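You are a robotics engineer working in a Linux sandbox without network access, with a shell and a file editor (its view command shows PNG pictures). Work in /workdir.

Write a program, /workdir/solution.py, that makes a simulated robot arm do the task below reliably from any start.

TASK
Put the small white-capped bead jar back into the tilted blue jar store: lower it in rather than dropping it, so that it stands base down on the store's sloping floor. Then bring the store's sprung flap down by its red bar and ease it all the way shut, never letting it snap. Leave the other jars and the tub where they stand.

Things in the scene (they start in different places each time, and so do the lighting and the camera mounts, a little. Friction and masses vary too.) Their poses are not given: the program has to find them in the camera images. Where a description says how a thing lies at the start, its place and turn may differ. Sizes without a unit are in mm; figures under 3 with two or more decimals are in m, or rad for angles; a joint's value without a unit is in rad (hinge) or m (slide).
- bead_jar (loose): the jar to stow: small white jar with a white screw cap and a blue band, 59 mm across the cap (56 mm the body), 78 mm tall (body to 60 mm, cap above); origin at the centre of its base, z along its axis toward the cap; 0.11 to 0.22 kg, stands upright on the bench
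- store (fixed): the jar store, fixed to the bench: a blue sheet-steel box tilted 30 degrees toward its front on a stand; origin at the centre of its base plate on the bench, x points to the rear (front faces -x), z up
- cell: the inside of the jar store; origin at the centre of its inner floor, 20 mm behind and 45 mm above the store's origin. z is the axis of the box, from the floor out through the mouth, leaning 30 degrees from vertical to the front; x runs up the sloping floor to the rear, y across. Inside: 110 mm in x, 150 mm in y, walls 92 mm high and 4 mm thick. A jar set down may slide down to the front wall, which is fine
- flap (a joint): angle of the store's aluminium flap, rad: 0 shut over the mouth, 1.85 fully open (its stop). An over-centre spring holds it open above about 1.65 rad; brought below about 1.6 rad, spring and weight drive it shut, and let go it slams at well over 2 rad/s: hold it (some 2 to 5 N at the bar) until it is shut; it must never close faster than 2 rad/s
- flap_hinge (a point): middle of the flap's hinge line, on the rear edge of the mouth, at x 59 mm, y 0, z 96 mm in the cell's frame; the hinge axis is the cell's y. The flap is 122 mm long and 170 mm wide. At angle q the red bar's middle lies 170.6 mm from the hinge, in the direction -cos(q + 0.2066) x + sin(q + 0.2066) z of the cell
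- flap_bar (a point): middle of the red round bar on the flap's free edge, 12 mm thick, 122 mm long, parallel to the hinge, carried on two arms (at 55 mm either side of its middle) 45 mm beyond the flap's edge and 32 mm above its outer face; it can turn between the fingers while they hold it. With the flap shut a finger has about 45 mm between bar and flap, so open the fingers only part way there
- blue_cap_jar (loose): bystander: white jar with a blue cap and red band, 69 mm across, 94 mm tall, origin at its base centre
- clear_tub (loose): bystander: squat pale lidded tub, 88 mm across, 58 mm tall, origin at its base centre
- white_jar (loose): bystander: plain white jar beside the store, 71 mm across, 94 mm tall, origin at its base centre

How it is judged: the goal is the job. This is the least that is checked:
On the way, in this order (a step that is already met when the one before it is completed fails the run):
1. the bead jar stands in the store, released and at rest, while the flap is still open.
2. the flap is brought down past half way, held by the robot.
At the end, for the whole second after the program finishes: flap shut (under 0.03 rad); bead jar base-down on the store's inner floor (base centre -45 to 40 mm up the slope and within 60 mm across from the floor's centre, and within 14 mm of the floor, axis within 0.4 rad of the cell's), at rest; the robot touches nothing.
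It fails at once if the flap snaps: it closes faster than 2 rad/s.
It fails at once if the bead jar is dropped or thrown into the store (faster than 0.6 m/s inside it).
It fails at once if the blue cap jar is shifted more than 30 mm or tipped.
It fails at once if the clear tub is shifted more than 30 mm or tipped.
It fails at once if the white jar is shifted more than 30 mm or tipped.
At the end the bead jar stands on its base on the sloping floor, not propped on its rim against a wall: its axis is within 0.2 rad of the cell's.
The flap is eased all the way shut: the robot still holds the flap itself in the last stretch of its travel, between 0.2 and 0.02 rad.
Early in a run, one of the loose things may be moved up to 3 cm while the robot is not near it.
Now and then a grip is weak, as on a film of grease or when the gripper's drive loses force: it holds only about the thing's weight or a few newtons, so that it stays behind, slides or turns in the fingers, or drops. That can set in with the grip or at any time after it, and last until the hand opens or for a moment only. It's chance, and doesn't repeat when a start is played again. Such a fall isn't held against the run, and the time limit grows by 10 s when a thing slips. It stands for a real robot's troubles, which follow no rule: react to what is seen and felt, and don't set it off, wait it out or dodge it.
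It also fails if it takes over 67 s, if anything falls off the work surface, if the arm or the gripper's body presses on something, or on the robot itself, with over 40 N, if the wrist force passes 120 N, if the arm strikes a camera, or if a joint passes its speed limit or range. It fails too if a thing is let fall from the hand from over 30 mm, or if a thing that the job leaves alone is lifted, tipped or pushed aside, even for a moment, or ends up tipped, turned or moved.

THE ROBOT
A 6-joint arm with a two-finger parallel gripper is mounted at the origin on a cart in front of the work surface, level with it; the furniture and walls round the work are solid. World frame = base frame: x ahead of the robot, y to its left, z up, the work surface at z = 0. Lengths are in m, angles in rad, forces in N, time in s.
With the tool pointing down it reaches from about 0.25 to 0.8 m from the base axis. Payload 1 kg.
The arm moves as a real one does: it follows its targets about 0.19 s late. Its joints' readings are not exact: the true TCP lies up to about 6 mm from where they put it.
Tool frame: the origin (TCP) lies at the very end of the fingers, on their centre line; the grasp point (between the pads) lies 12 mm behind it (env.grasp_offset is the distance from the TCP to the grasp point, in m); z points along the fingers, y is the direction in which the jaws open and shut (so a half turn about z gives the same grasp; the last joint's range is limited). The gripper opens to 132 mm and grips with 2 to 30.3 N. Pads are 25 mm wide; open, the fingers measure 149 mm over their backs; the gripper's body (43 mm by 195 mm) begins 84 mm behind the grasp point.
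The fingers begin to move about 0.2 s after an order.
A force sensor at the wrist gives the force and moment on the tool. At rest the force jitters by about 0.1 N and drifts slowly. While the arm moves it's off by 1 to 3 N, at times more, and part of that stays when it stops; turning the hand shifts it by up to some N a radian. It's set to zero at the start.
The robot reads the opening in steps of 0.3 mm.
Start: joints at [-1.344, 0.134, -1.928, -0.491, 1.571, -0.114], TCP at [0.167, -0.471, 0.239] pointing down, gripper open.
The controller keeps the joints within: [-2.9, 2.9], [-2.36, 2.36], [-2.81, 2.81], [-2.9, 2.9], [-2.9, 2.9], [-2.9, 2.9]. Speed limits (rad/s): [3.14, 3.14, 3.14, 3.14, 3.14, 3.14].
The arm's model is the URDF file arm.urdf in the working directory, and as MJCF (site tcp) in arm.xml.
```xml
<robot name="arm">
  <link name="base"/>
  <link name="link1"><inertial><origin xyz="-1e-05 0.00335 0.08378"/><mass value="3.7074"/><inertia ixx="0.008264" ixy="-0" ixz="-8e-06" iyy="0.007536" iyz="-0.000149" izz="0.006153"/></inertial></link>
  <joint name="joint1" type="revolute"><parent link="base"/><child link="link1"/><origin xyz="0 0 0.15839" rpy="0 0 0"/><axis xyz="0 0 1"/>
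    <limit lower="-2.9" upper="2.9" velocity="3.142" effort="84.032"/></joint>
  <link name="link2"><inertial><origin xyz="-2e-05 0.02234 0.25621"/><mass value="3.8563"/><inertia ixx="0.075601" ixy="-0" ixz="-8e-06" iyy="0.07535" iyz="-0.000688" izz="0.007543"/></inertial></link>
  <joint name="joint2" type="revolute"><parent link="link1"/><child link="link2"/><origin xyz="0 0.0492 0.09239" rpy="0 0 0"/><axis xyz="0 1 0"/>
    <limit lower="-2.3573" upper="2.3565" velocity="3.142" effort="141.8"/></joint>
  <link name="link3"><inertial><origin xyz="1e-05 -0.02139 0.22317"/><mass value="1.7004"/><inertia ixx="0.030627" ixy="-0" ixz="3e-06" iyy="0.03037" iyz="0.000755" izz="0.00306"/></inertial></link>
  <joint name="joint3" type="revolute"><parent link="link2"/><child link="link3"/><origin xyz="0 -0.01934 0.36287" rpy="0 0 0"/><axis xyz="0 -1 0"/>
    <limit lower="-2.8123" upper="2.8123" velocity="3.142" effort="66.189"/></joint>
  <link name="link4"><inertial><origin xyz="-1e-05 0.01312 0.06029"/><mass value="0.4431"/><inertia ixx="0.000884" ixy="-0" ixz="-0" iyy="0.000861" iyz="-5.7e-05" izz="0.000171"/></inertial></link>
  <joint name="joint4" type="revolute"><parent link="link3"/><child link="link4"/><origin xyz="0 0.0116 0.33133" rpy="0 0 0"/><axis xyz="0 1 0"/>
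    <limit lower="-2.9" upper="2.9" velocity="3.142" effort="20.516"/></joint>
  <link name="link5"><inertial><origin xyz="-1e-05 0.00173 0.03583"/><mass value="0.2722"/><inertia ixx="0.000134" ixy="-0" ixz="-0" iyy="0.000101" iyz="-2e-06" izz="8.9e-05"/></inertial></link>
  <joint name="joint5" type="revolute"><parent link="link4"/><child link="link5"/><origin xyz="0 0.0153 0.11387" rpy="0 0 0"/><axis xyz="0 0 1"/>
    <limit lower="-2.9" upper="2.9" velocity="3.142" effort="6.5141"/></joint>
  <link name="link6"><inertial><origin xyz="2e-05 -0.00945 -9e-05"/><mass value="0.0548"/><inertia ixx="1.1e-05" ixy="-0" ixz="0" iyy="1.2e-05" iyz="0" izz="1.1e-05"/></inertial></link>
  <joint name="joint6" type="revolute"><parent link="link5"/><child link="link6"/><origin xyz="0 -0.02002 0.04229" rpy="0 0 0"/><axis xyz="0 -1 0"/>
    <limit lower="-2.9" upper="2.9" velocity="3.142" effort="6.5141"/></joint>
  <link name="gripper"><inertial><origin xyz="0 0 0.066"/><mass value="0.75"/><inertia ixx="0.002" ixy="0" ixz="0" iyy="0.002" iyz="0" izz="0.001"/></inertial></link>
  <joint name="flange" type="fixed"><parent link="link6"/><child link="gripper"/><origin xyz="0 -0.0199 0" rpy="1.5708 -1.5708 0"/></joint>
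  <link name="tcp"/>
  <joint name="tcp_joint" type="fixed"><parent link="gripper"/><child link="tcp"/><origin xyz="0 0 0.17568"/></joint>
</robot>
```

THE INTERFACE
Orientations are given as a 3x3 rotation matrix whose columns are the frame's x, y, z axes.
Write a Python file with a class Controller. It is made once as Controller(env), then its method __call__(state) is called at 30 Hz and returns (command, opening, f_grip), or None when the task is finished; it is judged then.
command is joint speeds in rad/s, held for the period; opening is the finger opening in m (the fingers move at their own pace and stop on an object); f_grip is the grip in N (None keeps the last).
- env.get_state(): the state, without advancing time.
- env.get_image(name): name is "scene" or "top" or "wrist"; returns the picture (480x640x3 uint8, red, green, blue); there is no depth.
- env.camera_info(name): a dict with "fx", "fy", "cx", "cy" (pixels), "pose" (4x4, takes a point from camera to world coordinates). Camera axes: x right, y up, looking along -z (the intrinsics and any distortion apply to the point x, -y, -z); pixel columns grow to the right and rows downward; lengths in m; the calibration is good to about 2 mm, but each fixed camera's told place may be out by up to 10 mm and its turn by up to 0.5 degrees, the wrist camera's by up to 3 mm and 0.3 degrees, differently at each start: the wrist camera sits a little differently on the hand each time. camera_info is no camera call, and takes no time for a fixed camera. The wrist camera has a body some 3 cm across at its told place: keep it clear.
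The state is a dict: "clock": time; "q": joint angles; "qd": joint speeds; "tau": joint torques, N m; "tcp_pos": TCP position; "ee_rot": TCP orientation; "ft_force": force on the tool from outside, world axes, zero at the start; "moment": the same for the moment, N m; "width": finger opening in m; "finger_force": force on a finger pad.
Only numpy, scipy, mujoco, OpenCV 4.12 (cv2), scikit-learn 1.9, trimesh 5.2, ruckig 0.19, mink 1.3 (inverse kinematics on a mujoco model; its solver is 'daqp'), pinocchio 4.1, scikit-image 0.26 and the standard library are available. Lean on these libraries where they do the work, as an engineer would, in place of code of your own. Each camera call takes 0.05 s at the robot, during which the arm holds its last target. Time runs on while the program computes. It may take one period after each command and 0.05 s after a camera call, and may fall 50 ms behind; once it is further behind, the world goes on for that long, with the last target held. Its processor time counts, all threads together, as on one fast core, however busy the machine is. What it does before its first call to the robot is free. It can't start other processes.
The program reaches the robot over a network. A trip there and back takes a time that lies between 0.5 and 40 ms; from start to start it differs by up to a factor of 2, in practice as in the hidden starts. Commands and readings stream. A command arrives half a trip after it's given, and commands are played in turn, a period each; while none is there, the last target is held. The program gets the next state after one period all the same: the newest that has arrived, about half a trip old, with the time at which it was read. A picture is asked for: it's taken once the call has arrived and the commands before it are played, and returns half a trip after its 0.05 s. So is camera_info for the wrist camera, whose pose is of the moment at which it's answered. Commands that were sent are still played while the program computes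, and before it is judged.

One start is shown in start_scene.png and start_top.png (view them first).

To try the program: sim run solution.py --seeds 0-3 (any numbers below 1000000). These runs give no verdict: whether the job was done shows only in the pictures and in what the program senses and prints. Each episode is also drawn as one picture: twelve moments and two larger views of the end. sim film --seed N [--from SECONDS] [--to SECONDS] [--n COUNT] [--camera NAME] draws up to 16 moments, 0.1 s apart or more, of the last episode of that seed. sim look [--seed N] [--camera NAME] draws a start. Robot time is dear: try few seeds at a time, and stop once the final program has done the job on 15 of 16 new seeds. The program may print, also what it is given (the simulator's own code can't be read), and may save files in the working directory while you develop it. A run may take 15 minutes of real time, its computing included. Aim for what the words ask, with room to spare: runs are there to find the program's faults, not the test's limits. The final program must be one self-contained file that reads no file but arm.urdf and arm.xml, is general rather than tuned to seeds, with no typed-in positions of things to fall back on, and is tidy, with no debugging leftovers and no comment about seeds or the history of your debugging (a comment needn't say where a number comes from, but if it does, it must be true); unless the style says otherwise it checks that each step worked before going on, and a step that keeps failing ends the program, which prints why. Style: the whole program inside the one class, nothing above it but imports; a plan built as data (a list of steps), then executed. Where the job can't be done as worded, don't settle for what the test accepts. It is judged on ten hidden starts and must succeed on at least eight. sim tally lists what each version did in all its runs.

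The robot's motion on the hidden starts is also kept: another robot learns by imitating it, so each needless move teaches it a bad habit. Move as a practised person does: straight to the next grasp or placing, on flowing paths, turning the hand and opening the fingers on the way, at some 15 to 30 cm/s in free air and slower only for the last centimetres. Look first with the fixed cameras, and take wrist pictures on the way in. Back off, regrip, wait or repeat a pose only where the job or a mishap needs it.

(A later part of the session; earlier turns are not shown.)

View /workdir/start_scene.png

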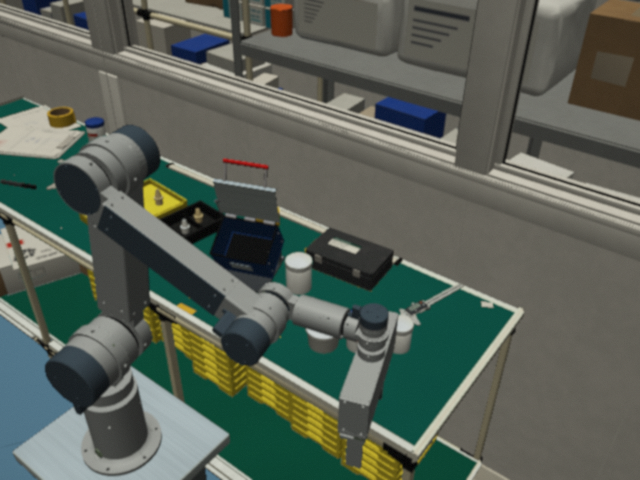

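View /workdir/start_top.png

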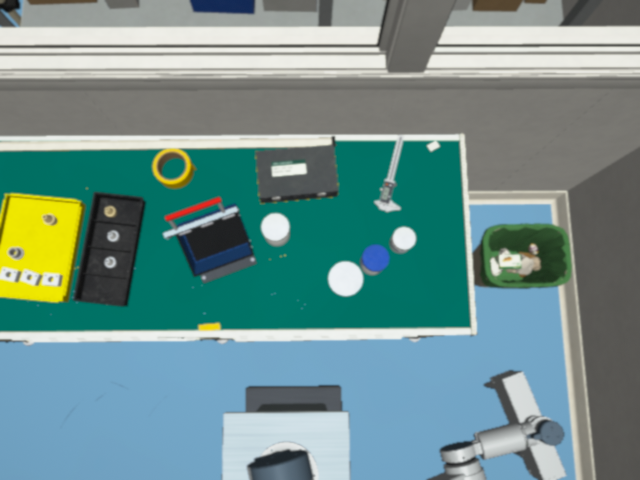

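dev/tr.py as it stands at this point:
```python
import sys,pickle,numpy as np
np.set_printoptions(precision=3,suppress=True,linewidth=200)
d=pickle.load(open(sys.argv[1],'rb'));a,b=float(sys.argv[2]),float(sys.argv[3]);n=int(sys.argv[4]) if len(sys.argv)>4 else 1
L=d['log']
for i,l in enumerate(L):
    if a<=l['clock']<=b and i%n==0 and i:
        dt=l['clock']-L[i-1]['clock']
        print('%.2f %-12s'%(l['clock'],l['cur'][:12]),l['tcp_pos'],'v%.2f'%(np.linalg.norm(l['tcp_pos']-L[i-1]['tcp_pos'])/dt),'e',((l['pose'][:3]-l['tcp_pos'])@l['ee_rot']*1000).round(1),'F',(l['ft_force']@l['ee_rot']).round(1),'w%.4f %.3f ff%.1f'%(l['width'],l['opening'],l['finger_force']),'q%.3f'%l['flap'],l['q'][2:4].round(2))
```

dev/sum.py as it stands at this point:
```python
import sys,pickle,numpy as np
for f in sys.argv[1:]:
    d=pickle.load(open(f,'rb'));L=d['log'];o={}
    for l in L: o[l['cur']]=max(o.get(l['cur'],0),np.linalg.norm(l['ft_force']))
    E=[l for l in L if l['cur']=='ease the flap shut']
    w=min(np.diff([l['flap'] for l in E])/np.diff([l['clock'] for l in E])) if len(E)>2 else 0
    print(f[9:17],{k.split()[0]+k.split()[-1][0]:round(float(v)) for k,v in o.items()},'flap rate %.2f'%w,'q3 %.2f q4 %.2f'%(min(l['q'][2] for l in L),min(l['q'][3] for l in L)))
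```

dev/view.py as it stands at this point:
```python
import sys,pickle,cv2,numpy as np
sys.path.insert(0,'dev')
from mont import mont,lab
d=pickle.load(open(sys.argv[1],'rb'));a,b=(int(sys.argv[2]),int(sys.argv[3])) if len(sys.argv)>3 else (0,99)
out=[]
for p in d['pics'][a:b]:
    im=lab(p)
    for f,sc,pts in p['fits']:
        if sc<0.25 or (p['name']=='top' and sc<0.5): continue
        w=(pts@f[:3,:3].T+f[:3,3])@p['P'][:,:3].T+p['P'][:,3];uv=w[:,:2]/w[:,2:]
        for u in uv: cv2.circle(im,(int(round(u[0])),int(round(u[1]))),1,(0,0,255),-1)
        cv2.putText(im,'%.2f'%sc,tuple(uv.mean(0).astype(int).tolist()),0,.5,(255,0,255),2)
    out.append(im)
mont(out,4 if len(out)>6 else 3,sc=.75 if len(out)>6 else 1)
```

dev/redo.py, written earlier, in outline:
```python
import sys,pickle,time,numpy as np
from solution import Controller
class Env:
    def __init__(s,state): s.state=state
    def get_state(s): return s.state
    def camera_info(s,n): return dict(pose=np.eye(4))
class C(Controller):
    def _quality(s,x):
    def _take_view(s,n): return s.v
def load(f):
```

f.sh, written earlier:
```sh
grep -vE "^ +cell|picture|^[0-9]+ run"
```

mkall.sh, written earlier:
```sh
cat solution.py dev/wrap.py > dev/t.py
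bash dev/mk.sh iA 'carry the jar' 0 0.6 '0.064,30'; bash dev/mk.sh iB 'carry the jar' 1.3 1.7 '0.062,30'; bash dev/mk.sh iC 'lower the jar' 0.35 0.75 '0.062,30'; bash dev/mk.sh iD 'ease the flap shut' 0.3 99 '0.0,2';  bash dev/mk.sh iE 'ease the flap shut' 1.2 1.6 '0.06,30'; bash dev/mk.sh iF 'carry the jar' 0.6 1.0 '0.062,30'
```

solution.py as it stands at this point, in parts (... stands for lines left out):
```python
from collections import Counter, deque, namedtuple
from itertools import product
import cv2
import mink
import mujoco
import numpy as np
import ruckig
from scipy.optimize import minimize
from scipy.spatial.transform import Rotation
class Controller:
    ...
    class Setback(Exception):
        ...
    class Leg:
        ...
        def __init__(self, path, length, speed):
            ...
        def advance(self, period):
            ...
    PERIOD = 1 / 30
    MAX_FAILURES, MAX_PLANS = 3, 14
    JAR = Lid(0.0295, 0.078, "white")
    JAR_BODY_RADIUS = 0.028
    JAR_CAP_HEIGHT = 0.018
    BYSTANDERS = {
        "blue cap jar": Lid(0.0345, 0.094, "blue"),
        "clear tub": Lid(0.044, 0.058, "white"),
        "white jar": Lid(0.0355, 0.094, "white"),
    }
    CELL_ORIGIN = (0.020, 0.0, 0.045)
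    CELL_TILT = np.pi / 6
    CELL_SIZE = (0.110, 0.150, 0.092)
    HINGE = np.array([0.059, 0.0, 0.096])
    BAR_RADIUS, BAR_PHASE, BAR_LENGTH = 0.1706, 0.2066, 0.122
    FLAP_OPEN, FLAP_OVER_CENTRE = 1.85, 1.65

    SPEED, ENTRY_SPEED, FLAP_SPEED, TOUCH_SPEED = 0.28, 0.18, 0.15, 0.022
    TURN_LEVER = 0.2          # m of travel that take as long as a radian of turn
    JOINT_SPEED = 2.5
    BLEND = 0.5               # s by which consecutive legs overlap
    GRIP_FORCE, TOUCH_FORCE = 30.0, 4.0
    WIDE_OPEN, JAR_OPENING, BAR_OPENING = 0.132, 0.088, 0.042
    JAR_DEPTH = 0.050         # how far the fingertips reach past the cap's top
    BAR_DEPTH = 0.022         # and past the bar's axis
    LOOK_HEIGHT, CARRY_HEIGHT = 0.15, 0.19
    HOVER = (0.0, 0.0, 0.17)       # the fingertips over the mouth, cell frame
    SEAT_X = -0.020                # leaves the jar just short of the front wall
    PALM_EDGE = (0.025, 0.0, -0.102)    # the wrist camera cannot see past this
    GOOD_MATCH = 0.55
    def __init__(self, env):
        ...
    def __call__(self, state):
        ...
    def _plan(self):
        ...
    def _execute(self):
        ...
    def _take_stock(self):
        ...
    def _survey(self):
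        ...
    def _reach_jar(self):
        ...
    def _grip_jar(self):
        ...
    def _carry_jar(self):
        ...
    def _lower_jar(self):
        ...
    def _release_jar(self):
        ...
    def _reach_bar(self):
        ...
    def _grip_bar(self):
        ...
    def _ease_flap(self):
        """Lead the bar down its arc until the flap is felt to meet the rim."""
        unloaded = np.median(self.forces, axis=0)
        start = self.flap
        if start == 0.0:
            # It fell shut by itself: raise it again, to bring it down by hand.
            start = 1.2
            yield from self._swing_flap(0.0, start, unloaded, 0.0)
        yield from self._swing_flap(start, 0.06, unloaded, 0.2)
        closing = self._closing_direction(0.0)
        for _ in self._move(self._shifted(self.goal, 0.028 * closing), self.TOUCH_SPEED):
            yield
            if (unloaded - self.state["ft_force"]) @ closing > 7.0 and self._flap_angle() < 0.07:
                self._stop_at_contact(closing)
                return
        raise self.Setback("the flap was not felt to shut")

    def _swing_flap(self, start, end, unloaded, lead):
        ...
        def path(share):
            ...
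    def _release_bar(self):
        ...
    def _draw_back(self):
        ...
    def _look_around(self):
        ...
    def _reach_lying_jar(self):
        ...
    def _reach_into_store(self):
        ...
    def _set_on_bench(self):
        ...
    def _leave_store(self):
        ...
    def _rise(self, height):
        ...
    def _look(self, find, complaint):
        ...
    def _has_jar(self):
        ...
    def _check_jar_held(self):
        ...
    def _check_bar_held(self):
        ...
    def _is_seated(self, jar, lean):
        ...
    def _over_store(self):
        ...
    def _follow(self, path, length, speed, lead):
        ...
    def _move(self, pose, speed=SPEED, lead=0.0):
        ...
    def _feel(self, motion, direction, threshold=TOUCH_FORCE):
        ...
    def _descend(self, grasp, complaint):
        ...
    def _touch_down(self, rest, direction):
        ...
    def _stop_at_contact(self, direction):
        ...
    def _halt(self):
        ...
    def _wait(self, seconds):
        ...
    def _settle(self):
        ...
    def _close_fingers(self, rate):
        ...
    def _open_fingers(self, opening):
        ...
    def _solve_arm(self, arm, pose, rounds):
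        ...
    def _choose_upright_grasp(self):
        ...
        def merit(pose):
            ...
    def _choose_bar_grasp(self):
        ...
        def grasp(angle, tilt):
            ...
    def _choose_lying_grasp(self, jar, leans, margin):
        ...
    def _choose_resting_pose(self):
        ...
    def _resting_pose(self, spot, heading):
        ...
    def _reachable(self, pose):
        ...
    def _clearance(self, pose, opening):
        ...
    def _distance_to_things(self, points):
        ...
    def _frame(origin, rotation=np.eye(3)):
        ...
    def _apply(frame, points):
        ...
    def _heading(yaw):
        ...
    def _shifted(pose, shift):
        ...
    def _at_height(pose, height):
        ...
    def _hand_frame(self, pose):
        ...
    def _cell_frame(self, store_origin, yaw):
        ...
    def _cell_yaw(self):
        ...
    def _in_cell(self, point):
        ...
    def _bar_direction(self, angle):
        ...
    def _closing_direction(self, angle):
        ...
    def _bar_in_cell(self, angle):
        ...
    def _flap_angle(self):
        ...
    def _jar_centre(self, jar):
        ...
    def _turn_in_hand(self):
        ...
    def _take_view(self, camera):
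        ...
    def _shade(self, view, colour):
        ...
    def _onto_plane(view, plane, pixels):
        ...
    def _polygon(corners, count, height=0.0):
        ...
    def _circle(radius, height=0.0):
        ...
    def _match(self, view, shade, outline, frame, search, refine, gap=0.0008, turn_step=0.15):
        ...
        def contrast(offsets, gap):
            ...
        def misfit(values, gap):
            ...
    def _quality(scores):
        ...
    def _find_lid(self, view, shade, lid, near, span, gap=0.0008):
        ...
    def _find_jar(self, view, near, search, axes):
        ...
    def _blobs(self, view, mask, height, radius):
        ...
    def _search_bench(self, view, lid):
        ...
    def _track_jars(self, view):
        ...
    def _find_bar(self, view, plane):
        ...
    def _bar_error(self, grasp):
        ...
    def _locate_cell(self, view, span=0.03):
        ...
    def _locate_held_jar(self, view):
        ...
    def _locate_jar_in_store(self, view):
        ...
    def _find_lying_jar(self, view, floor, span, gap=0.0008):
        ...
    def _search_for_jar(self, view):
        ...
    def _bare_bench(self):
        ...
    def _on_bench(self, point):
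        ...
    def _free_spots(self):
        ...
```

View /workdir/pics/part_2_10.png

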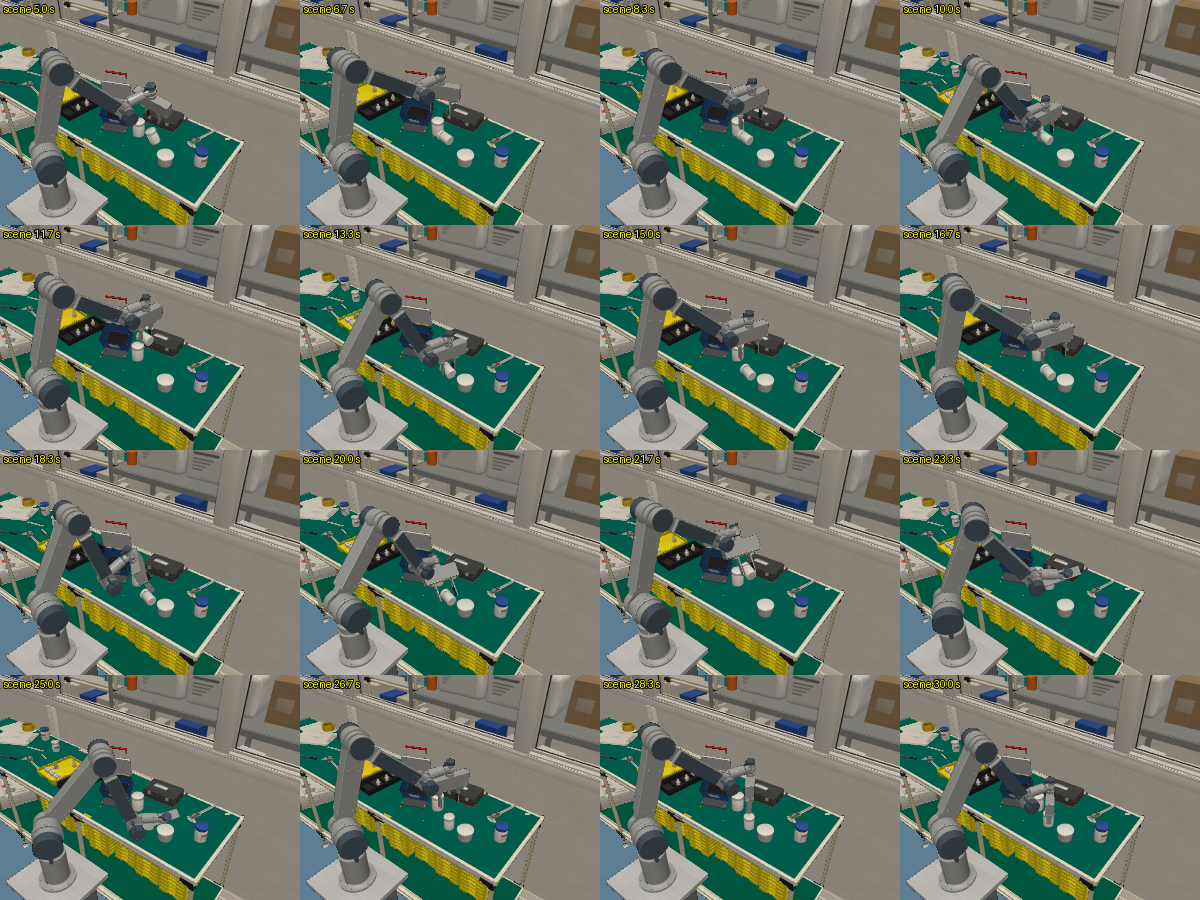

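```bash
cd /workdir; python - <<'E'
s=open('solution.py').read()
def rep(a,b,n=1):
    global s
    assert s.count(a)>=1,a
    s=s.replace(a,b)
rep('''            if (unloaded - self.state["ft_force"]) @ closing > 7.0 and self._flap_angle() < 0.07:
                self._stop_at_contact(closing)
                return
        raise self.Setback("the flap was not felt to shut")
''','''            resistance = (unloaded - np.array(self.forces)[-2:]) @ closing
            if resistance.min() > 6.0 and self._flap_angle() < 0.12:
                self._stop_at_contact(closing)
                return
        # A weak grip lets the bar slide instead, as the hand goes on past the rim.
        if self._flap_angle() > -0.03:
            raise self.Setback("the flap was not felt to shut")
''')
open('solution.py','w').write(s)
E
sed -i "s/'lower the jar' 0.35 0.75 '0.062,30'/'lower the jar' 0.12 0.5 '0.075,30'/" dev/mkall.sh; bash dev/mkall.sh; (sim run dev/iC.py --seeds 13-14; sim run dev/iE.py --seeds 15-15; sim run dev/iF.py --seeds 16-16) | bash dev/f.sh
```

```text
seed 13: ran (17.09 s)
  peaks (forces smoothed over 0.04 s; joint_speed as a share of its limit): {'wrist_N': 58.81, 'joint_speed': 0.45}
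  printed:
    'lower the jar' failed: the jar is not in the fingers.
    The jar stands in the store and the flap is shut.
    0.00 survey the bench
    0.00 reach for the jar
    3.04 grip the jar
    3.48 carry the jar
       held True [ -3.1   0.2 -42.2] turn -0.01
    5.78 lower the jar
    6.69 look around
       instore True stowed cap [-25.8  -9.   78.4] lean 0.018
    8.46 reach for the bar
       bar err [ 1.3 -0.5  0. ]
    10.77 grip the bar
    11.37 ease the flap shut
    14.47 let go of the bar
       shut at 0.007 tilt 0.70
       bar err [ 1.6  0.8 -0. ]
    data/run_15594098.pkl
seed 14: ran (17.28 s)
  peaks (forces smoothed over 0.04 s; joint_speed as a share of its limit): {'wrist_N': 54.71, 'joint_speed': 0.44}
  printed:
    'lower the jar' failed: the jar is not in the fingers.
    The jar stands in the store and the flap is shut.
    0.00 survey the bench
    0.00 reach for the jar
    2.98 grip the jar
    3.41 carry the jar
       held True [ -3.8  -0.7 -37.4] turn -0.00
    5.97 lower the jar
    6.89 look around
       instore True stowed cap [-26.2  -0.4  78. ] lean 0.018
    8.66 reach for the bar
       bar err [ 0.5  2.  -0. ]
    10.97 grip the bar
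    11.57 ease the flap shut
    14.67 let go of the bar
       shut at 0.002 tilt 0.70
       bar err [ 0.  -0.5  0. ]
    data/run_15594400.pkl
seed 15: ran (16.84 s)
  peaks (forces smoothed over 0.04 s; joint_speed as a share of its limit): {'wrist_N': 55.28, 'joint_speed': 0.44}
  printed:
    The jar stands in the store and the flap is shut.
    0.00 survey the bench
    0.00 reach for the jar
    2.88 grip the jar
    3.31 carry the jar
       held True [ -3.8  -4.1 -41.8] turn -0.02
    6.04 lower the jar
       held True [ -4.2  -4.1 -41.2] turn -0.03
    7.76 release the jar
       instore True stowed cap [-24.5   1.9  81.7] lean 0.028
    8.78 reach for the bar
       bar err [ 0.7 -1.6 -0. ]
    11.08 grip the bar
    11.68 ease the flap shut
    14.22 let go of the bar
       shut at 0.102 tilt 0.70
       bar err [ 2.5 -2.  -0. ]
    data/run_15610374.pkl
seed 16: ran (39.95 s, 0.07 s of it while the program computed)
  peaks (forces smoothed over 0.04 s; joint_speed as a share of its limit): {'wrist_N': 33.73, 'joint_speed': 0.47}
  printed:
    'carry the jar' failed: the jar is not in the fingers.
    The jar stands in the store and the flap is shut.
    0.00 survey the bench
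    0.00 reach for the jar
    2.94 grip the jar
    3.38 carry the jar
    4.74 look around
    6.11 reach for the lying jar
    9.24 grip the jar
    9.68 set the jar on the bench
    13.38 look around
    14.91 reach for the lying jar
    17.65 grip the jar
    18.08 set the jar on the bench
    22.15 look around
    24.52 reach for the jar
    26.12 grip the jar
    26.56 carry the jar
       held True [ -2.4  -1.9 -41.1] turn -0.01
    28.62 lower the jar
       held True [ -2.5  -1.9 -41.1] turn -0.01
    30.41 release the jar
       instore True stowed cap [-25.7  -1.6  77.8] lean 0.015
    31.43 reach for the bar
       bar err [ 1.5 -5.6 -0. ]
    33.73 grip the bar
    34.33 ease the flap shut
    37.33 let go of the bar
       shut at 0.002 tilt 0.60
       bar err [ 1.7 -1.6 -0. ]
    data/run_15641239.pkl
```

```bash
cd /workdir; python dev/tr.py data/run_15610374.pkl 12.9 14.6 2; python dev/sum.py data/run_15610374.pkl data/run_15641239.pkl; python dev/view.py data/run_15641239.pkl 0 12
```

View /workdir/m.png

```text
12.92 ease the fla [0.5   0.208 0.264] v0.15 e [  0.9 -35.9   7.4] F [-9.8  0.1  2.5] w0.0116 0.000 ff30.0 q1.098 [-2.29 -1.69]
12.98 ease the fla [0.493 0.205 0.258] v0.14 e [  0.9 -36.1   9.8] F [-9.7  0.1 -1.7] w0.0116 0.000 ff30.0 q1.045 [-2.32 -1.73]
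13.05 ease the fla [0.488 0.204 0.251] v0.15 e [  1.  -36.3  11.9] F [-9.5  0.1 -3.1] w0.0116 0.000 ff30.0 q0.992 [-2.34 -1.77]
13.12 ease the fla [0.482 0.203 0.242] v0.18 e [ -0.7 -35.2  13.3] F [ 1.6 -2.5 -1.9] w0.0142 0.000 ff0.9 q0.931 [-2.36 -1.8 ]
13.18 ease the fla [0.476 0.202 0.232] v0.17 e [ -1.4 -33.1  14.5] F [-1.4 -1.3 -0.4] w0.0266 0.000 ff0.7 q0.866 [-2.39 -1.84]
13.25 ease the fla [0.471 0.201 0.223] v0.15 e [ -1.7 -32.   16.1] F [-1.6 -1.9 -0.5] w0.0416 0.000 ff0.8 q0.807 [-2.4  -1.89]
13.32 ease the fla [0.467 0.2   0.214] v0.15 e [ -2.  -31.   17.6] F [-1.6 -2.  -0. ] w0.0550 0.000 ff0.6 q0.749 [-2.42 -1.93]
13.38 ease the fla [0.464 0.199 0.204] v0.15 e [ -2.3 -30.   19.2] F [-1.3 -2.6  0.4] w0.0586 0.000 ff0.6 q0.691 [-2.43 -1.98]
13.45 ease the fla [0.46  0.198 0.195] v0.15 e [ -2.5 -28.9  20.7] F [-1.5 -2.8  0.3] w0.0597 0.000 ff0.6 q0.634 [-2.45 -2.03]
13.52 ease the fla [0.458 0.197 0.185] v0.16 e [ -2.7 -27.5  22. ] F [-1.3 -5.  -2.7] w0.0571 0.000 ff2.4 q0.574 [-2.45 -2.07]
13.58 ease the fla [0.454 0.196 0.172] v0.22 e [ -2.7 -22.9  21.9] F [ -3.1 -23.9 -16.9] w0.0452 0.000 ff13.2 q0.498 [-2.46 -2.11]
13.65 ease the fla [0.449 0.194 0.158] v0.23 e [ -2.6 -16.8  21.4] F [ -3.9 -37.5 -26. ] w0.0302 0.000 ff21.0 q0.415 [-2.48 -2.15]
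13.72 ease the fla [0.443 0.192 0.144] v0.23 e [ -2.6 -10.8  20.3] F [ -4.9 -52.3 -30.2] w0.0145 0.000 ff27.9 q0.335 [-2.49 -2.19]
13.78 ease the fla [0.442 0.192 0.135] v0.09 e [ -2.6 -10.6  21.5] F [ -3.  -24.8 -13.6] w0.0108 0.000 ff30.6 q0.289 [-2.48 -2.24]
13.85 ease the fla [0.443 0.192 0.128] v0.11 e [ -2.6 -11.1  21.2] F [ -2.2 -17.2  -8.8] w0.0108 0.000 ff30.2 q0.250 [-2.48 -2.28]
13.92 ease the fla [0.444 0.192 0.121] v0.11 e [-2.6 -9.7 18.3] F [ -1.2 -11.2  -7.2] w0.0108 0.000 ff29.8 q0.210 [-2.47 -2.32]
13.98 ease the fla [0.446 0.193 0.114] v0.10 e [-2.6 -7.3 14.2] F [-1.1 -4.8 -1.2] w0.0105 0.000 ff29.2 q0.170 [-2.46 -2.35]
14.05 ease the fla [0.447 0.193 0.109] v0.08 e [-2.6 -5.3 10.4] F [-0.7 -1.2  0.2] w0.0103 0.000 ff28.6 q0.138 [-2.45 -2.38]
14.12 ease the fla [0.448 0.194 0.104] v0.06 e [-2.6 -4.1  7.9] F [-1.   0.1  1.6] w0.0103 0.000 ff28.3 q0.114 [-2.44 -2.39]
14.18 ease the fla [0.449 0.194 0.103] v0.01 e [-2.6 -4.   7.3] F [ -0.3  -6.  -22. ] w0.0103 0.000 ff31.9 q0.103 [-2.44 -2.4 ]
14.25 let go of th [0.449 0.194 0.102] v0.00 e [ 0.   0.4 -1. ] F [  0.   -2.4 -29.4] w0.0103 0.036 ff32.9 q0.102 [-2.44 -2.42]
14.32 let go of th [0.449 0.194 0.102] v0.00 e [ 0.   0.4 -1.1] F [  0.1  -5.3 -35.5] w0.0103 0.036 ff33.7 q0.101 [-2.44 -2.42]
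14.38 let go of th [0.449 0.194 0.102] v0.00 e [ 0.   0.3 -1. ] F [  0.5  -8.8 -29.7] w0.0103 0.036 ff32.9 q0.102 [-2.44 -2.42]
14.45 let go of th [0.449 0.193 0.102] v0.01 e [ 0.4  0.3 -1.1] F [-1.   1.5  0.1] w0.0132 0.036 ff0.0 q0.101 [-2.44 -2.41]
14.52 let go of th [0.449 0.193 0.102] v0.01 e [ 0.6  0.3 -1.4] F [-0.9 -0.7 -0.8] w0.0252 0.036 ff0.0 q0.101 [-2.44 -2.4 ]
14.58 let go of th [0.449 0.193 0.103] v0.01 e [ 0.8 -0.2 -2.9] F [-0.6 -0.7 -0.7] w0.0334 0.036 ff0.0 q0.104 [-2.44 -2.4 ]
15610374 {'reachj': 2, 'gripj': 2, 'carryj': 4, 'lowerj': 3, 'releasej': 25, 'reachb': 3, 'gripb': 6, 'eases': 61, 'letb': 37} flap rate -1.24 q3 -2.58 q4 -2.42
15641239 {'reachj': 3, 'gripj': 5, 'carryj': 4, 'looka': 13, 'setb': 4, 'lowerj': 3, 'releasej': 25, 'reachb': 2, 'gripb': 1, 'eases': 19, 'letb': 35} flap rate -0.92 q3 -2.56 q4 -2.26
```

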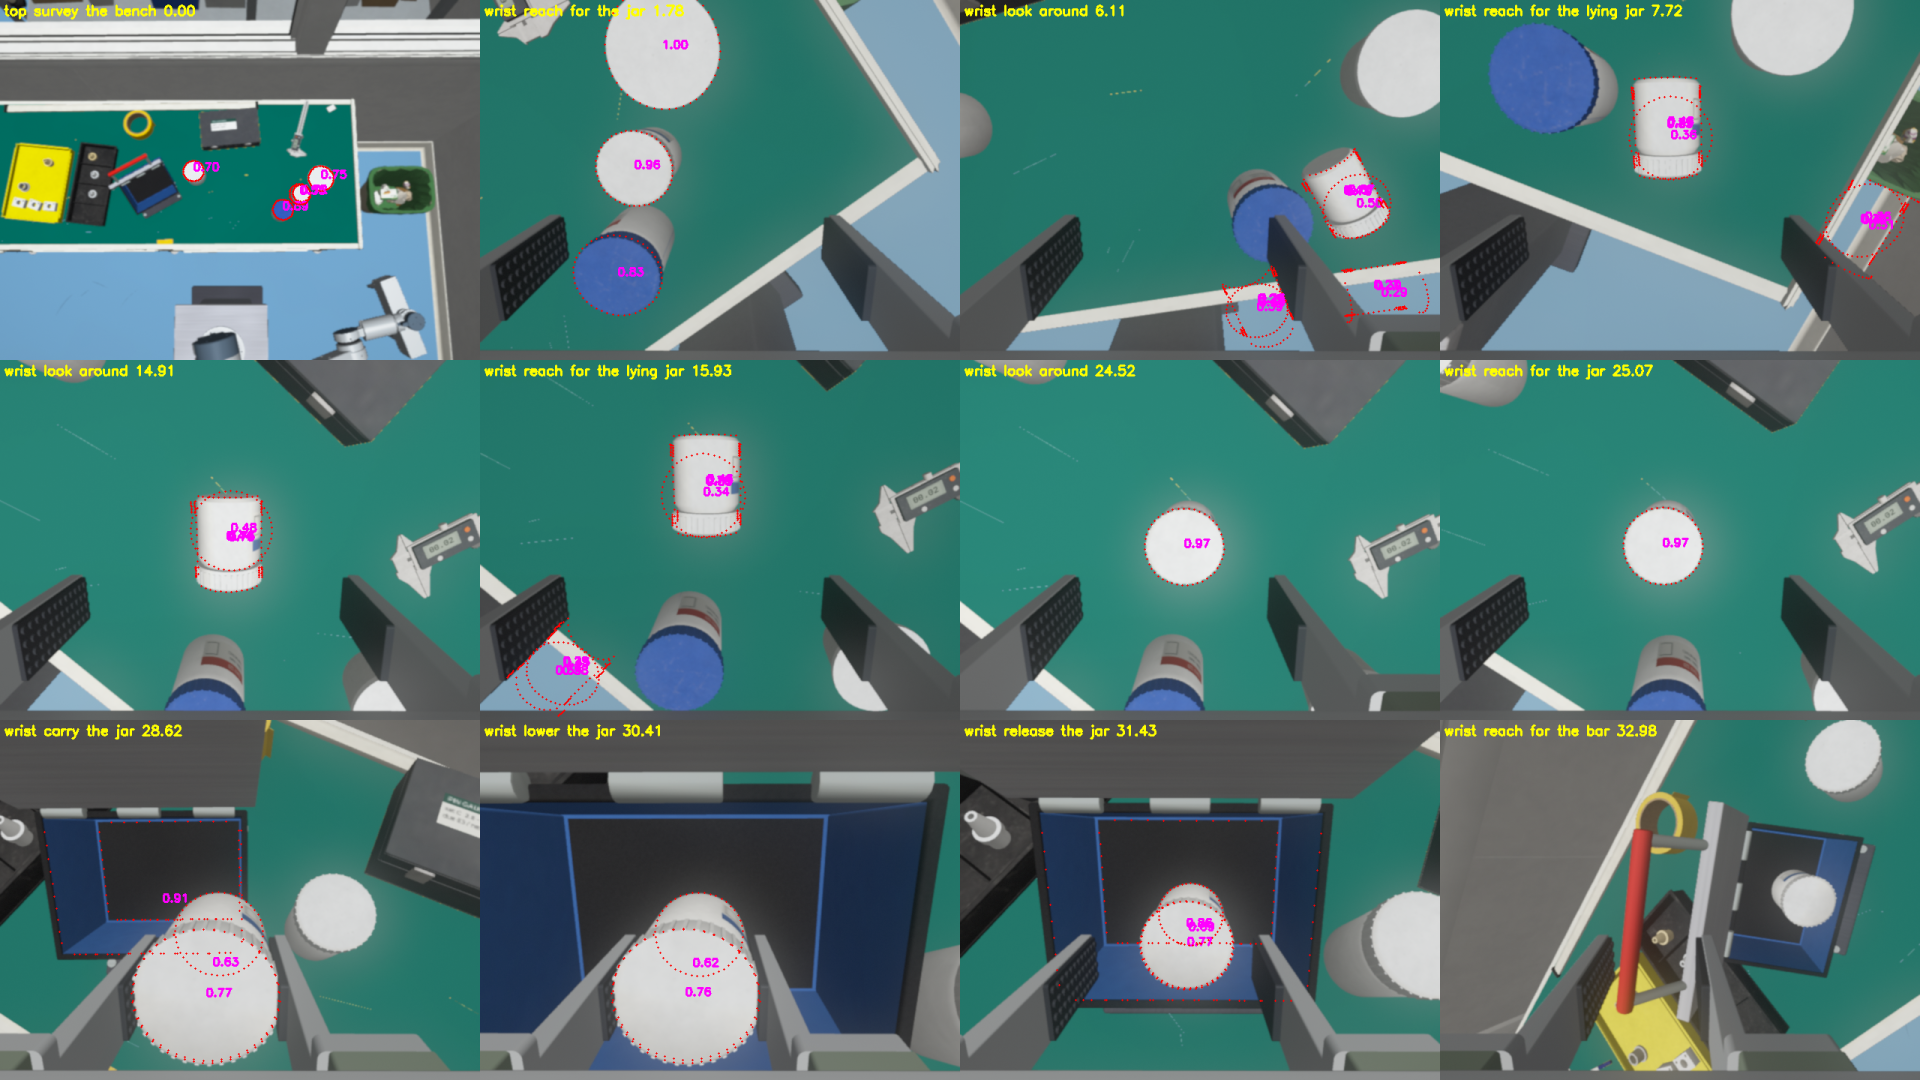

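```bash
cd /workdir; sed -i 's/self._flap_angle() < 0.12/self._flap_angle() < 0.15/; s/TURN_LEVER = 0.2          #/TURN_LEVER = 0.17         #/' solution.py; mkdir -p looks; for s in $(seq 200 229); do f=$(sim look --seed $s --camera top | awk '{print $2}'); mv $f looks/$s.png; done; cat > dev/stress.py <<'E'
import sys,glob,cv2;sys.path.insert(0,'dev')
from redo import *
d=pickle.load(open('data/run_15641239.pkl','rb'));p=d['pics'][0]
class V(C):
    def _find_lid(s,v,sh,lid,*a):
        r=super()._find_lid(v,sh,lid,*a);s.sc.setdefault(lid.radius,[]).append(r[1]);return r
for f in sorted(glob.glob('looks/*.png')):
    c=V(Env(d['log'][0]));c.sc={};setpic(c,dict(p,im=cv2.imread(f)[...,::-1].copy()));list(c._survey());g=c._choose_upright_grasp();b=c._choose_bar_grasp()
    print(f[6:9],{k:np.sort(v)[::-1][:2].round(2).tolist() for k,v in c.sc.items()}.__repr__().replace('000000','')[:0],' '.join('%.2f/%.2f'%tuple((sorted(v)[::-1]+[0])[:2]) for v in c.sc.values()),c.jar[:2,3],c.cell[:2,3],'yaw %.2f head %.2f clr %.3f tilt %.1f'%(c._cell_yaw(),g[3]+g[5],c._clearance(g,.088),b[4]),c._reachable(c._in_cell(c.HOVER)),c._reachable(g))
E
OMP_NUM_THREADS=1 python dev/stress.py; awk 'length>100{print FILENAME": "FNR": "length}' solution.py; sed -n 1,420p solution.py
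```

```text
200  0.76/0.36 0.89/0.00 0.73/0.53 0.68/0.43 [ 0.387 -0.129] [0.6  0.23] yaw 0.37 head -0.42 clr 0.029 tilt 0.7 True True
201  0.74/0.38 0.88/0.00 0.78/0.49 0.71/0.51 [ 0.388 -0.328] [0.512 0.242] yaw 0.91 head 0.80 clr 0.029 tilt 0.8 True True
202  0.71/0.36 0.88/0.00 0.75/0.53 0.68/0.54 [ 0.546 -0.329] [0.539 0.256] yaw 0.70 head -0.74 clr 0.030 tilt 0.7 True True
203  0.67/0.36 0.89/0.00 0.75/0.55 0.64/0.58 [ 0.542 -0.145] [0.597 0.265] yaw 0.42 head 0.04 clr 0.028 tilt 0.7 True True
204  0.69/0.36 0.87/0.00 0.72/0.54 0.67/0.56 [ 0.502 -0.28 ] [0.566 0.223] yaw 0.43 head -0.91 clr 0.031 tilt 0.6 True True
205  0.63/0.35 0.84/0.00 0.69/0.53 0.59/0.57 [ 0.431 -0.421] [0.631 0.229] yaw 0.42 head 0.33 clr 0.029 tilt 0.7 True True
206  0.70/0.35 0.86/0.00 0.74/0.46 0.66/0.42 [ 0.469 -0.196] [0.579 0.224] yaw 0.63 head -0.10 clr 0.031 tilt 0.7 True True
207  0.73/0.37 0.88/0.00 0.76/0.51 0.69/0.52 [ 0.467 -0.198] [0.585 0.24 ] yaw 0.55 head -1.40 clr 0.031 tilt 0.7 True True
208  0.77/0.38 0.88/0.00 0.76/0.47 0.68/0.42 [ 0.432 -0.138] [0.627 0.255] yaw 0.61 head -0.51 clr 0.031 tilt 0.8 True True
209  0.68/0.35 0.84/0.00 0.72/0.46 0.67/0.48 [ 0.47  -0.193] [0.61  0.203] yaw 0.25 head -1.39 clr 0.028 tilt 0.7 True True
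210  0.70/0.37 0.87/0.00 0.76/0.53 0.69/0.57 [ 0.589 -0.259] [0.583 0.227] yaw 0.40 head 0.39 clr 0.031 tilt 0.6 True True
211  0.69/0.37 0.88/0.00 0.78/0.53 0.67/0.58 [ 0.562 -0.221] [0.603 0.25 ] yaw 0.31 head 0.23 clr 0.042 tilt 0.7 True True
212  0.69/0.35 0.82/0.00 0.73/0.44 0.66/0.44 [ 0.594 -0.328] [0.606 0.217] yaw 0.33 head -0.50 clr 0.029 tilt 0.7 True True
213  0.68/0.35 0.86/0.00 0.71/0.48 0.67/0.52 [ 0.611 -0.199] [0.583 0.187] yaw 0.53 head 0.49 clr 0.047 tilt 0.7 True True
214  0.67/0.34 0.85/0.00 0.69/0.48 0.64/0.44 [ 0.454 -0.217] [0.517 0.215] yaw 0.86 head 0.75 clr 0.031 tilt 0.8 True True
215  0.69/0.37 0.85/0.00 0.69/0.49 0.67/0.57 [ 0.563 -0.186] [0.64  0.275] yaw 0.42 head -1.22 clr 0.028 tilt 0.8 True True
216  0.74/0.36 0.89/0.00 0.74/0.49 0.69/0.49 [ 0.455 -0.252] [0.605 0.242] yaw 0.81 head 0.79 clr 0.032 tilt 0.8 True True
217  0.72/0.36 0.89/0.00 0.72/0.50 0.69/0.53 [ 0.499 -0.228] [0.586 0.211] yaw 0.69 head 1.07 clr 0.032 tilt 0.8 True True
218  0.68/0.37 0.89/0.00 0.76/0.51 0.70/0.59 [ 0.611 -0.251] [0.552 0.262] yaw 0.48 head 0.31 clr 0.029 tilt 0.6 True True
219  0.71/0.35 0.86/0.00 0.73/0.46 0.69/0.42 [ 0.424 -0.252] [0.551 0.28 ] yaw 0.35 head -0.44 clr 0.032 tilt 0.6 True True
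220  0.68/0.36 0.83/0.00 0.72/0.42 0.66/0.43 [ 0.497 -0.239] [0.587 0.226] yaw 0.56 head 0.55 clr 0.032 tilt 0.7 True True
221  0.70/0.36 0.84/0.00 0.74/0.46 0.67/0.44 [ 0.457 -0.298] [0.558 0.274] yaw 0.71 head 0.82 clr 0.028 tilt 0.7 True True
222  0.59/0.34 0.85/0.00 0.72/0.43 0.65/0.44 [ 0.626 -0.206] [0.605 0.24 ] yaw 0.42 head 0.38 clr 0.029 tilt 0.7 True True
223  0.70/0.38 0.87/0.00 0.77/0.51 0.67/0.50 [ 0.556 -0.283] [0.608 0.229] yaw 0.51 head -0.47 clr 0.032 tilt 0.7 True True
224  0.68/0.35 0.86/0.00 0.71/0.47 0.66/0.42 [ 0.377 -0.247] [0.59  0.252] yaw 0.27 head -0.38 clr 0.032 tilt 0.7 True True
225  0.69/0.37 0.89/0.00 0.75/0.50 0.69/0.58 [ 0.545 -0.171] [0.596 0.233] yaw 0.40 head -1.30 clr 0.029 tilt 0.7 True True
226  0.65/0.35 0.87/0.00 0.73/0.46 0.62/0.51 [ 0.564 -0.321] [0.566 0.247] yaw 0.78 head 0.78 clr 0.029 tilt 0.8 True True
227  0.69/0.36 0.84/0.00 0.73/0.48 0.66/0.44 [ 0.497 -0.035] [0.555 0.25 ] yaw 0.55 head -1.27 clr 0.032 tilt 0.6 True True
228  0.69/0.35 0.84/0.00 0.72/0.47 0.68/0.48 [ 0.514 -0.296] [0.608 0.166] yaw 0.45 head 0.18 clr 0.029 tilt 0.7 True True
229  0.66/0.35 0.85/0.00 0.72/0.53 0.62/0.53 [ 0.587 -0.288] [0.566 0.223] yaw 0.49 head -0.16 clr 0.028 tilt 0.6 True True
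solution.py: 277: 101
solution.py: 842: 101
solution.py: 904: 101
solution.py: 944: 102
solution.py: 981: 102
from collections import Counter, deque, namedtuple
from itertools import product

import cv2
import mink
import mujoco
import numpy as np
import ruckig
from scipy.optimize import minimize
from scipy.spatial.transform import Rotation


class Controller:
    """Stows the bead jar in the tilted store, then eases the flap shut.

    A hand pose is (x, y, z, yaw, tilt, spin): the fingers point down, leaning
    by tilt toward the heading yaw, and are turned by spin about their own axis.
    A frame is a 4x4 matrix. The bead jar's frame lies at the centre of the top
    of its cap, with z along its axis. Steps are generators that yield once a
    control period.
    """

    Step = namedtuple("Step", "name action guard", defaults=[None])
    View = namedtuple("View", "image projection hand")
    Lid = namedtuple("Lid", "radius height colour")

    class Setback(Exception):
        """A step did not work; the message says why."""

    class Leg:
        """A rest-to-rest motion along path(0..1). Legs that overlap add up."""

        def __init__(self, path, length, speed):
            limits = ruckig.InputParameter(1)
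            limits.target_position = [length]
            limits.max_velocity = [speed]
            limits.max_acceleration = [0.8]
            limits.max_jerk = [5.0]
            self.profile = ruckig.Trajectory(1)
            ruckig.Ruckig(1).calculate(limits, self.profile)
            self.path, self.length = path, length
            self.left = self.profile.duration
            self.reached = path(0.0)

        def advance(self, period):
            """Return the change of pose over one period."""
            self.left = max(self.left - period, 0.0)
            travel = self.profile.at_time(self.profile.duration - self.left)[0][0]
            before, self.reached = self.reached, self.path(travel / self.length)
            return self.reached - before

    PERIOD = 1 / 30
    MAX_FAILURES, MAX_PLANS = 3, 14

    JAR = Lid(0.0295, 0.078, "white")
    JAR_BODY_RADIUS = 0.028
    JAR_CAP_HEIGHT = 0.018
    BYSTANDERS = {
        "blue cap jar": Lid(0.0345, 0.094, "blue"),
        "clear tub": Lid(0.044, 0.058, "white"),
        "white jar": Lid(0.0355, 0.094, "white"),
    }
    CELL_ORIGIN = (0.020, 0.0, 0.045)
    CELL_TILT = np.pi / 6
    CELL_SIZE = (0.110, 0.150, 0.092)
    HINGE = np.array([0.059, 0.0, 0.096])
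    BAR_RADIUS, BAR_PHASE, BAR_LENGTH = 0.1706, 0.2066, 0.122
    FLAP_OPEN, FLAP_OVER_CENTRE = 1.85, 1.65

    SPEED, ENTRY_SPEED, FLAP_SPEED, TOUCH_SPEED = 0.28, 0.18, 0.15, 0.022
    TURN_LEVER = 0.17         # m of travel that take as long as a radian of turn
    JOINT_SPEED = 2.5
    BLEND = 0.5               # s by which consecutive legs overlap
    GRIP_FORCE, TOUCH_FORCE = 30.0, 4.0
    WIDE_OPEN, JAR_OPENING, BAR_OPENING = 0.132, 0.088, 0.042
    JAR_DEPTH = 0.050         # how far the fingertips reach past the cap's top
    BAR_DEPTH = 0.022         # and past the bar's axis
    LOOK_HEIGHT, CARRY_HEIGHT = 0.15, 0.19
    HOVER = (0.0, 0.0, 0.17)       # the fingertips over the mouth, cell frame
    SEAT_X = -0.020                # leaves the jar just short of the front wall
    PALM_EDGE = (0.025, 0.0, -0.102)    # the wrist camera cannot see past this
    GOOD_MATCH = 0.55

    def __init__(self, env):
        self.env = env
        self.model = mujoco.MjModel.from_xml_path("arm.xml")
        self.arm = mink.Configuration(self.model)
        self.tcp_task = mink.FrameTask("tcp", "site", 1.0, 0.3)
        self.joint_limits = [mink.ConfigurationLimit(self.model)]

        self.state = env.get_state()
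        self.joints = self.state["q"].copy()
        self.arm.update(self.joints)
        hand = self._frame(self.state["tcp_pos"], self.state["ee_rot"])
        self.hand_in_camera = np.linalg.inv(env.camera_info("wrist")["pose"]) @ hand
        heading = np.arctan2(*self.state["ee_rot"][1::-1, 0])
        self.pose = np.r_[self.state["tcp_pos"], heading, 0.0, 0.0]
        self.goal = self.pose.copy()
        self.legs = []
        self.opening = self.WIDE_OPEN
        self.forces = deque(maxlen=10)

        self.first_view = None    # the top view from before anything moved
        self.cell = None
        self.bystanders = {}
        self.jar = None
        self.held = None          # the jar's frame in the hand's, while gripped
        self.situation = None     # how the jar lies: a key of the plans
        self.flap = self.FLAP_OPEN
        self.camera_offset = 0.0  # the wrist camera's error along the jaws' travel
        self.run = self._execute()

    def __call__(self, state):
        self.state = state
        self.forces.append(state["ft_force"])
        try:
            next(self.run)
        except StopIteration:
            return None
        for leg in self.legs:
            self.pose = self.pose + leg.advance(self.PERIOD)
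        self.legs = [leg for leg in self.legs if leg.left > 0]
        self._solve_arm(self.arm, self.pose, 2)
        speeds = (self.arm.q - self.joints) / self.PERIOD
        speeds /= max(1.0, np.abs(speeds).max() / self.JOINT_SPEED)
        self.joints = self.joints + speeds * self.PERIOD
        return speeds, self.opening, self.GRIP_FORCE

    # ------------------------------------------------------------------ plan

    def _plan(self):
        """List the steps that lead on from the present situation."""
        step = self.Step
        look = [step("look around", self._look_around)]
        grip = [step("grip the jar", self._grip_jar)]
        put_down = [
            step("set the jar on the bench", self._set_on_bench, self._check_jar_held),
            *look,
        ]
        stow = [
            step("carry the jar", self._carry_jar, self._check_jar_held),
            step("lower the jar", self._lower_jar, self._check_jar_held),
            step("release the jar", self._release_jar),
        ]
        shut = [
            step("reach for the bar", self._reach_bar),
            step("grip the bar", self._grip_bar),
            step("ease the flap shut", self._ease_flap, self._check_bar_held),
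            step("let go of the bar", self._release_bar),
        ]
        plans = {
            None: [step("survey the bench", self._survey)],
            "lost": look,
            "standing": [step("reach for the jar", self._reach_jar), *grip, *stow, *shut],
            "stowed": shut,
            "stowed, bar missed": [step("draw back", self._draw_back), *shut],
            "slipped in the hand": put_down,
            "lying": [step("reach for the lying jar", self._reach_lying_jar), *grip, *put_down],
            "askew in the store": [step("reach into the store", self._reach_into_store),
                                   *grip, *put_down],
        }
        return plans[self.situation]

    def _execute(self):
        """Run the plan; plan anew when it runs out or a step fails."""
        failures = Counter()
        for _ in range(self.MAX_PLANS):
            for step in self._plan():
                try:
                    for _ in step.action():
                        yield
                        if step.guard:
                            step.guard()
                except self.Setback as setback:
                    print(f"'{step.name}' failed: {setback}.")
                    failures[step.name] += 1
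                    if failures[step.name] == self.MAX_FAILURES:
                        print(f"Giving up: '{step.name}' keeps failing.")
                        return
                    self._take_stock()
                    yield
                    break
            if self.situation == "done":
                print("The jar stands in the store and the flap is shut.")
                return
        print(f"Giving up: after {self.MAX_PLANS} plans the jar is still {self.situation}.")

    def _take_stock(self):
        """Stop, and say what is still known after a failed step."""
        self._halt()
        if self.situation in ("stowed", "stowed, bar missed"):
            self.situation = "stowed, bar missed"
        elif self.situation is not None:
            self.situation = "slipped in the hand" if self._has_jar() else "lost"

    # ----------------------------------------------------------- jar steps

    def _survey(self):
        """Find the store and the four loose things in the top view."""
        view = self.first_view = self._take_view("top")
        bar = self._apply(self._cell_frame(np.zeros(3), 0.0), self._bar_in_cell(self.FLAP_OPEN))
        found = self._find_bar(view, self._frame((0, 0, bar[2])))
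        if found is None:
            raise self.Setback("the flap's red bar is not in view")
        middle, along = found
        yaw = np.arctan2(-along[0], along[1])
        if middle @ self._heading(yaw) < 0:
            yaw -= np.copysign(np.pi, yaw)
        self.cell = self._cell_frame(middle * (1, 1, 0) - bar[0] * self._heading(yaw), yaw)
        lids = {name: self._search_bench(view, lid)
                for name, lid in {"bead jar": self.JAR, **self.BYSTANDERS}.items()}
        self.jar = lids.pop("bead jar")
        if self.jar is None:
            raise self.Setback("the bead jar is not in view")
        self.bystanders = {name: frame for name, frame in lids.items() if frame is not None}
        self.situation = "standing"
        yield from ()

    def _reach_jar(self):
        """Swing over the standing jar, correct from the wrist view, come down."""
        grasp = self._choose_upright_grasp()
        yield from self._move(self._at_height(grasp, self.LOOK_HEIGHT), lead=0.25)
        yield from self._look(self._track_jars, "the jar is not where it was seen")
        grasp[:2] = self.jar[:2, 3]
        if self._clearance(grasp, self.JAR_OPENING) < 0.010:
            grasp = self._choose_upright_grasp()
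        self.opening = self.JAR_OPENING
        yield from self._move(self._at_height(grasp, self.LOOK_HEIGHT), lead=0.35)
        yield from self._descend(grasp, "the fingers met something beside the jar")

    def _grip_jar(self):
        yield from self._close_fingers(0.2)
        self.held = np.linalg.inv(self._hand_frame(self.goal)) @ self.jar
        self._check_jar_held()

    def _carry_jar(self):
        """Lift the jar and bring it over the mouth, measuring both on the way."""
        hover = self._in_cell(self.HOVER)
        lifted = self._at_height(self.goal, self.CARRY_HEIGHT)
        yield from self._move(lifted, lead=self.BLEND)
        # The hand finishes turning before its wide body comes abreast of the flap.
        back = lifted[:3] - hover[:3]
        via = hover.copy()
        via[:3] += back * min(1.0, 0.15 / np.linalg.norm(back))
        rear = self._heading(hover[3])
        via[:3] -= rear * max(0.0, (via[:3] - hover[:3]) @ rear - 0.01)
        yield from self._move(via, lead=self.BLEND)
        yield from self._move(hover, lead=0.3)
        yield from self._look(lambda view: self._locate_cell(view) and self._locate_held_jar(view),
                              "the store's mouth and the held jar cannot both be made out")

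    def _lower_jar(self):
        """Lower the jar along the cell's axis until its base meets the floor."""
        turn = self._turn_in_hand()
        if not -0.24 < turn < 0.15:
            raise self.Setback("the jar has turned in the fingers")
        seat = self._in_cell((self.SEAT_X, 0.0, self.JAR.height))
        seat[4] -= turn
        seat[:3] -= self._hand_frame(seat)[:3, :3] @ self.held[:3, 3]
        axis = self.cell[:3, 2]
        above = self._in_cell(self.HOVER)
        above[4] = seat[4]
        yield from self._move(above, lead=self.BLEND)
        yield from self._touch_down(seat, -axis)
        view = self._take_view("wrist")
        self._locate_held_jar(view)
        if not self._is_seated(view.hand @ self.held, 0.25):
            raise self.Setback("the jar is not standing on the store's floor")
        # The jaws centre the jar, so any offset seen is the camera's own.
        self.camera_offset = np.clip(self.held[1, 3], -0.004, 0.004)

    def _release_jar(self):
        """Open, draw the hand out of the store and see that the jar stands."""
        yield from self._open_fingers(0.080)
        yield from self._move(self._in_cell((self.SEAT_X, 0.0, 0.225)), lead=0.5)
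        yield from self._look(lambda view: self._locate_jar_in_store(view)
                              and self.situation == "stowed", "the jar is not standing in the store")

    # ---------------------------------------------------------- flap steps

    def _reach_bar(self):
        """Come round in front of the bar, correct from the wrist view, move in."""
        self.opening = self.BAR_OPENING
        grasp = self._choose_bar_grasp()
        fingers, jaws = self._hand_frame(grasp)[:3, [2, 1]].T
        standoff = self._shifted(grasp, -0.065 * fingers)
        yield from self._move(standoff, lead=0.15)
        error = self._bar_error(grasp)
        if error is None:
            self.flap = 0.0 if self.flap else self.FLAP_OPEN
            raise self.Setback("the bar is not where it should be")
        shift = jaws * (error @ jaws - self.camera_offset)
        self.cell[:3, 3] += shift
        # Err toward the side on which the flap is free to give.
        shift += self._closing_direction(self.flap) * (0.002 if self.flap else -0.002)
        yield from self._move(self._shifted(standoff, shift), lead=self.BLEND)
        yield from self._descend(self._shifted(grasp, shift), "the fingers met the flap")

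    def _grip_bar(self):
        yield from self._close_fingers(0.09)
        if not 0.005 < self.state["width"] < 0.020:
            raise self.Setback("the fingers have not closed on the bar")

    def _ease_flap(self):
        """Lead the bar down its arc until the flap is felt to meet the rim."""
        unloaded = np.median(self.forces, axis=0)
        start = self.flap
        if start == 0.0:
            # It fell shut by itself: raise it again, to bring it down by hand.
            start = 1.2
            yield from self._swing_flap(0.0, start, unloaded, 0.0)
        yield from self._swing_flap(start, 0.06, unloaded, 0.2)
        closing = self._closing_direction(0.0)
        for _ in self._move(self._shifted(self.goal, 0.028 * closing), self.TOUCH_SPEED):
            yield
            resistance = (unloaded - np.array(self.forces)[-2:]) @ closing
            if resistance.min() > 6.0 and self._flap_angle() < 0.15:
                self._stop_at_contact(closing)
                return
        # A weak grip lets the bar slide instead, as the hand goes on past the rim.
        if self._flap_angle() > -0.03:
            raise self.Setback("the flap was not felt to shut")

    def _swing_flap(self, start, end, unloaded, lead):
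        """Follow the bar's arc, giving way to force along its radius."""
        def path(share):
            bar = self._bar_in_cell(start + share * (end - start))
            return np.r_[self.cell[:3, :3] @ bar, 0.0, 0.0, 0.0]

        for _ in self._follow(path, abs(end - start) * self.BAR_RADIUS, self.FLAP_SPEED, lead):
            yield
            angle = self._flap_angle()
            self.flap = self.FLAP_OPEN if angle > self.FLAP_OVER_CENTRE else 0.0
            radius = self.cell[:3, :3] @ self._bar_direction(angle)
            strain = (self.state["ft_force"] - unloaded) @ radius
            give = 0.0008 * (strain - np.clip(strain, -1.5, 1.5)) * self.PERIOD * radius
            self.pose, self.goal = self._shifted(self.pose, give), self._shifted(self.goal, give)

    def _release_bar(self):
        """Open, draw back and see that the flap lies shut."""
        grasp = self.goal.copy()
        yield from self._draw_back()
        yield from self._settle()
        if self._bar_error(grasp) is None:
            raise self.Setback("the flap is not seen shut")
        self.situation = "done"

    def _draw_back(self):
        yield from self._open_fingers(0.036)
        fingers = self._hand_frame(self.goal)[:3, 2]
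        yield from self._move(self._shifted(self.goal, -0.055 * fingers), lead=0.1)

    # -------------------------------------------------------- after a mishap

    def _look_around(self):
        """Find the jar again: under the hand first, then from above."""
        at_store = self._over_store()
        yield from self._open_fingers(self.JAR_OPENING)
        if at_store:
            yield from self._leave_store()
        else:
            yield from self._rise(self.LOOK_HEIGHT)
        self.opening = self.WIDE_OPEN
        yield from self._settle()
        find = self._locate_jar_in_store if at_store else self._search_for_jar
        if find(self._take_view("wrist")):
            return
        aside = np.r_[0.29, np.clip(self.goal[1], -0.25, -0.05), 0.24, -0.3, 0.0, 0.0]
        yield from self._move(aside)
        yield from self._settle()
        if self._search_for_jar(self._take_view("top")):
            return
        yield from self._move(self._in_cell(self.HOVER))
        yield from self._settle()
        if not self._locate_jar_in_store(self._take_view("wrist")):
            raise self.Setback("the jar is nowhere to be seen")

    def _reach_lying_jar(self):
        """Look at the lying jar from above, then come down on it from the cap's side."""
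        self.opening = self.WIDE_OPEN
        heading = np.arctan(self.jar[1, 2] / self.jar[0, 2])
        above = self._jar_centre(self.jar) - 0.05 * self._heading(heading)
        yield from self._move(np.r_[above[:2], self.LOOK_HEIGHT, heading, 0.0, 0.0])
        yield from self._settle()
        if not self._search_for_jar(self._take_view("wrist")) or self.situation != "lying":
            raise self.Setback("the jar is not lying where it was seen")
        grasp = self._choose_lying_grasp(self.jar, (0.8, 0.6, 0.45), 0.008)
        if grasp is None:
            grasp = self._choose_lying_grasp(self.jar, (0.0,), -0.005)
        if grasp is None:
            raise self.Setback("there is no room to grasp the lying jar")
        self.opening = self.JAR_OPENING
        yield from self._move(self._at_height(grasp, 0.12), lead=0.2)
        yield from self._descend(grasp, "the fingers met something beside the jar")

    def _reach_into_store(self):
        """Put the fingers either side of a jar that lies or leans in the store."""
        x, y, z = self._apply(np.linalg.inv(self.cell), self._jar_centre(self.jar))
        side = abs(self.jar[:3, 2] @ self.cell[:3, 1])
        self.opening = min(0.080 + 0.05 * side, 0.110)
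        room = (self.CELL_SIZE[1] - self.opening) / 2 - 0.012
        x, y = np.clip(x, -0.034, -0.005), np.clip(y, -room, room)
        yield from self._move(self._in_cell((x, y, 0.12)), lead=0.2)
        yield from self._descend(self._in_cell((x, y, max(z - 0.012, 0.016))),
                                 "the fingers cannot get round the jar")

    def _set_on_bench(self):
        """Put the held jar on a free spot, upright if the arm can manage it."""
        if self._over_store():
            yield from self._leave_store()
        else:
            yield from self._move(self._at_height(self.goal, self.CARRY_HEIGHT), lead=0.3)
        cap_in_view = abs(self._turn_in_hand()) < 0.7 and self._locate_held_jar(
            self._take_view("wrist"))
        rest = self._choose_resting_pose()
        yield from self._move(self._at_height(rest, self.CARRY_HEIGHT - 0.03), lead=0.1)
        if cap_in_view and self._locate_held_jar(self._take_view("wrist")):
            rest = self._resting_pose(rest[:2], rest[3])
        yield from self._touch_down(rest, np.array([0.0, 0.0, -1.0]))
```

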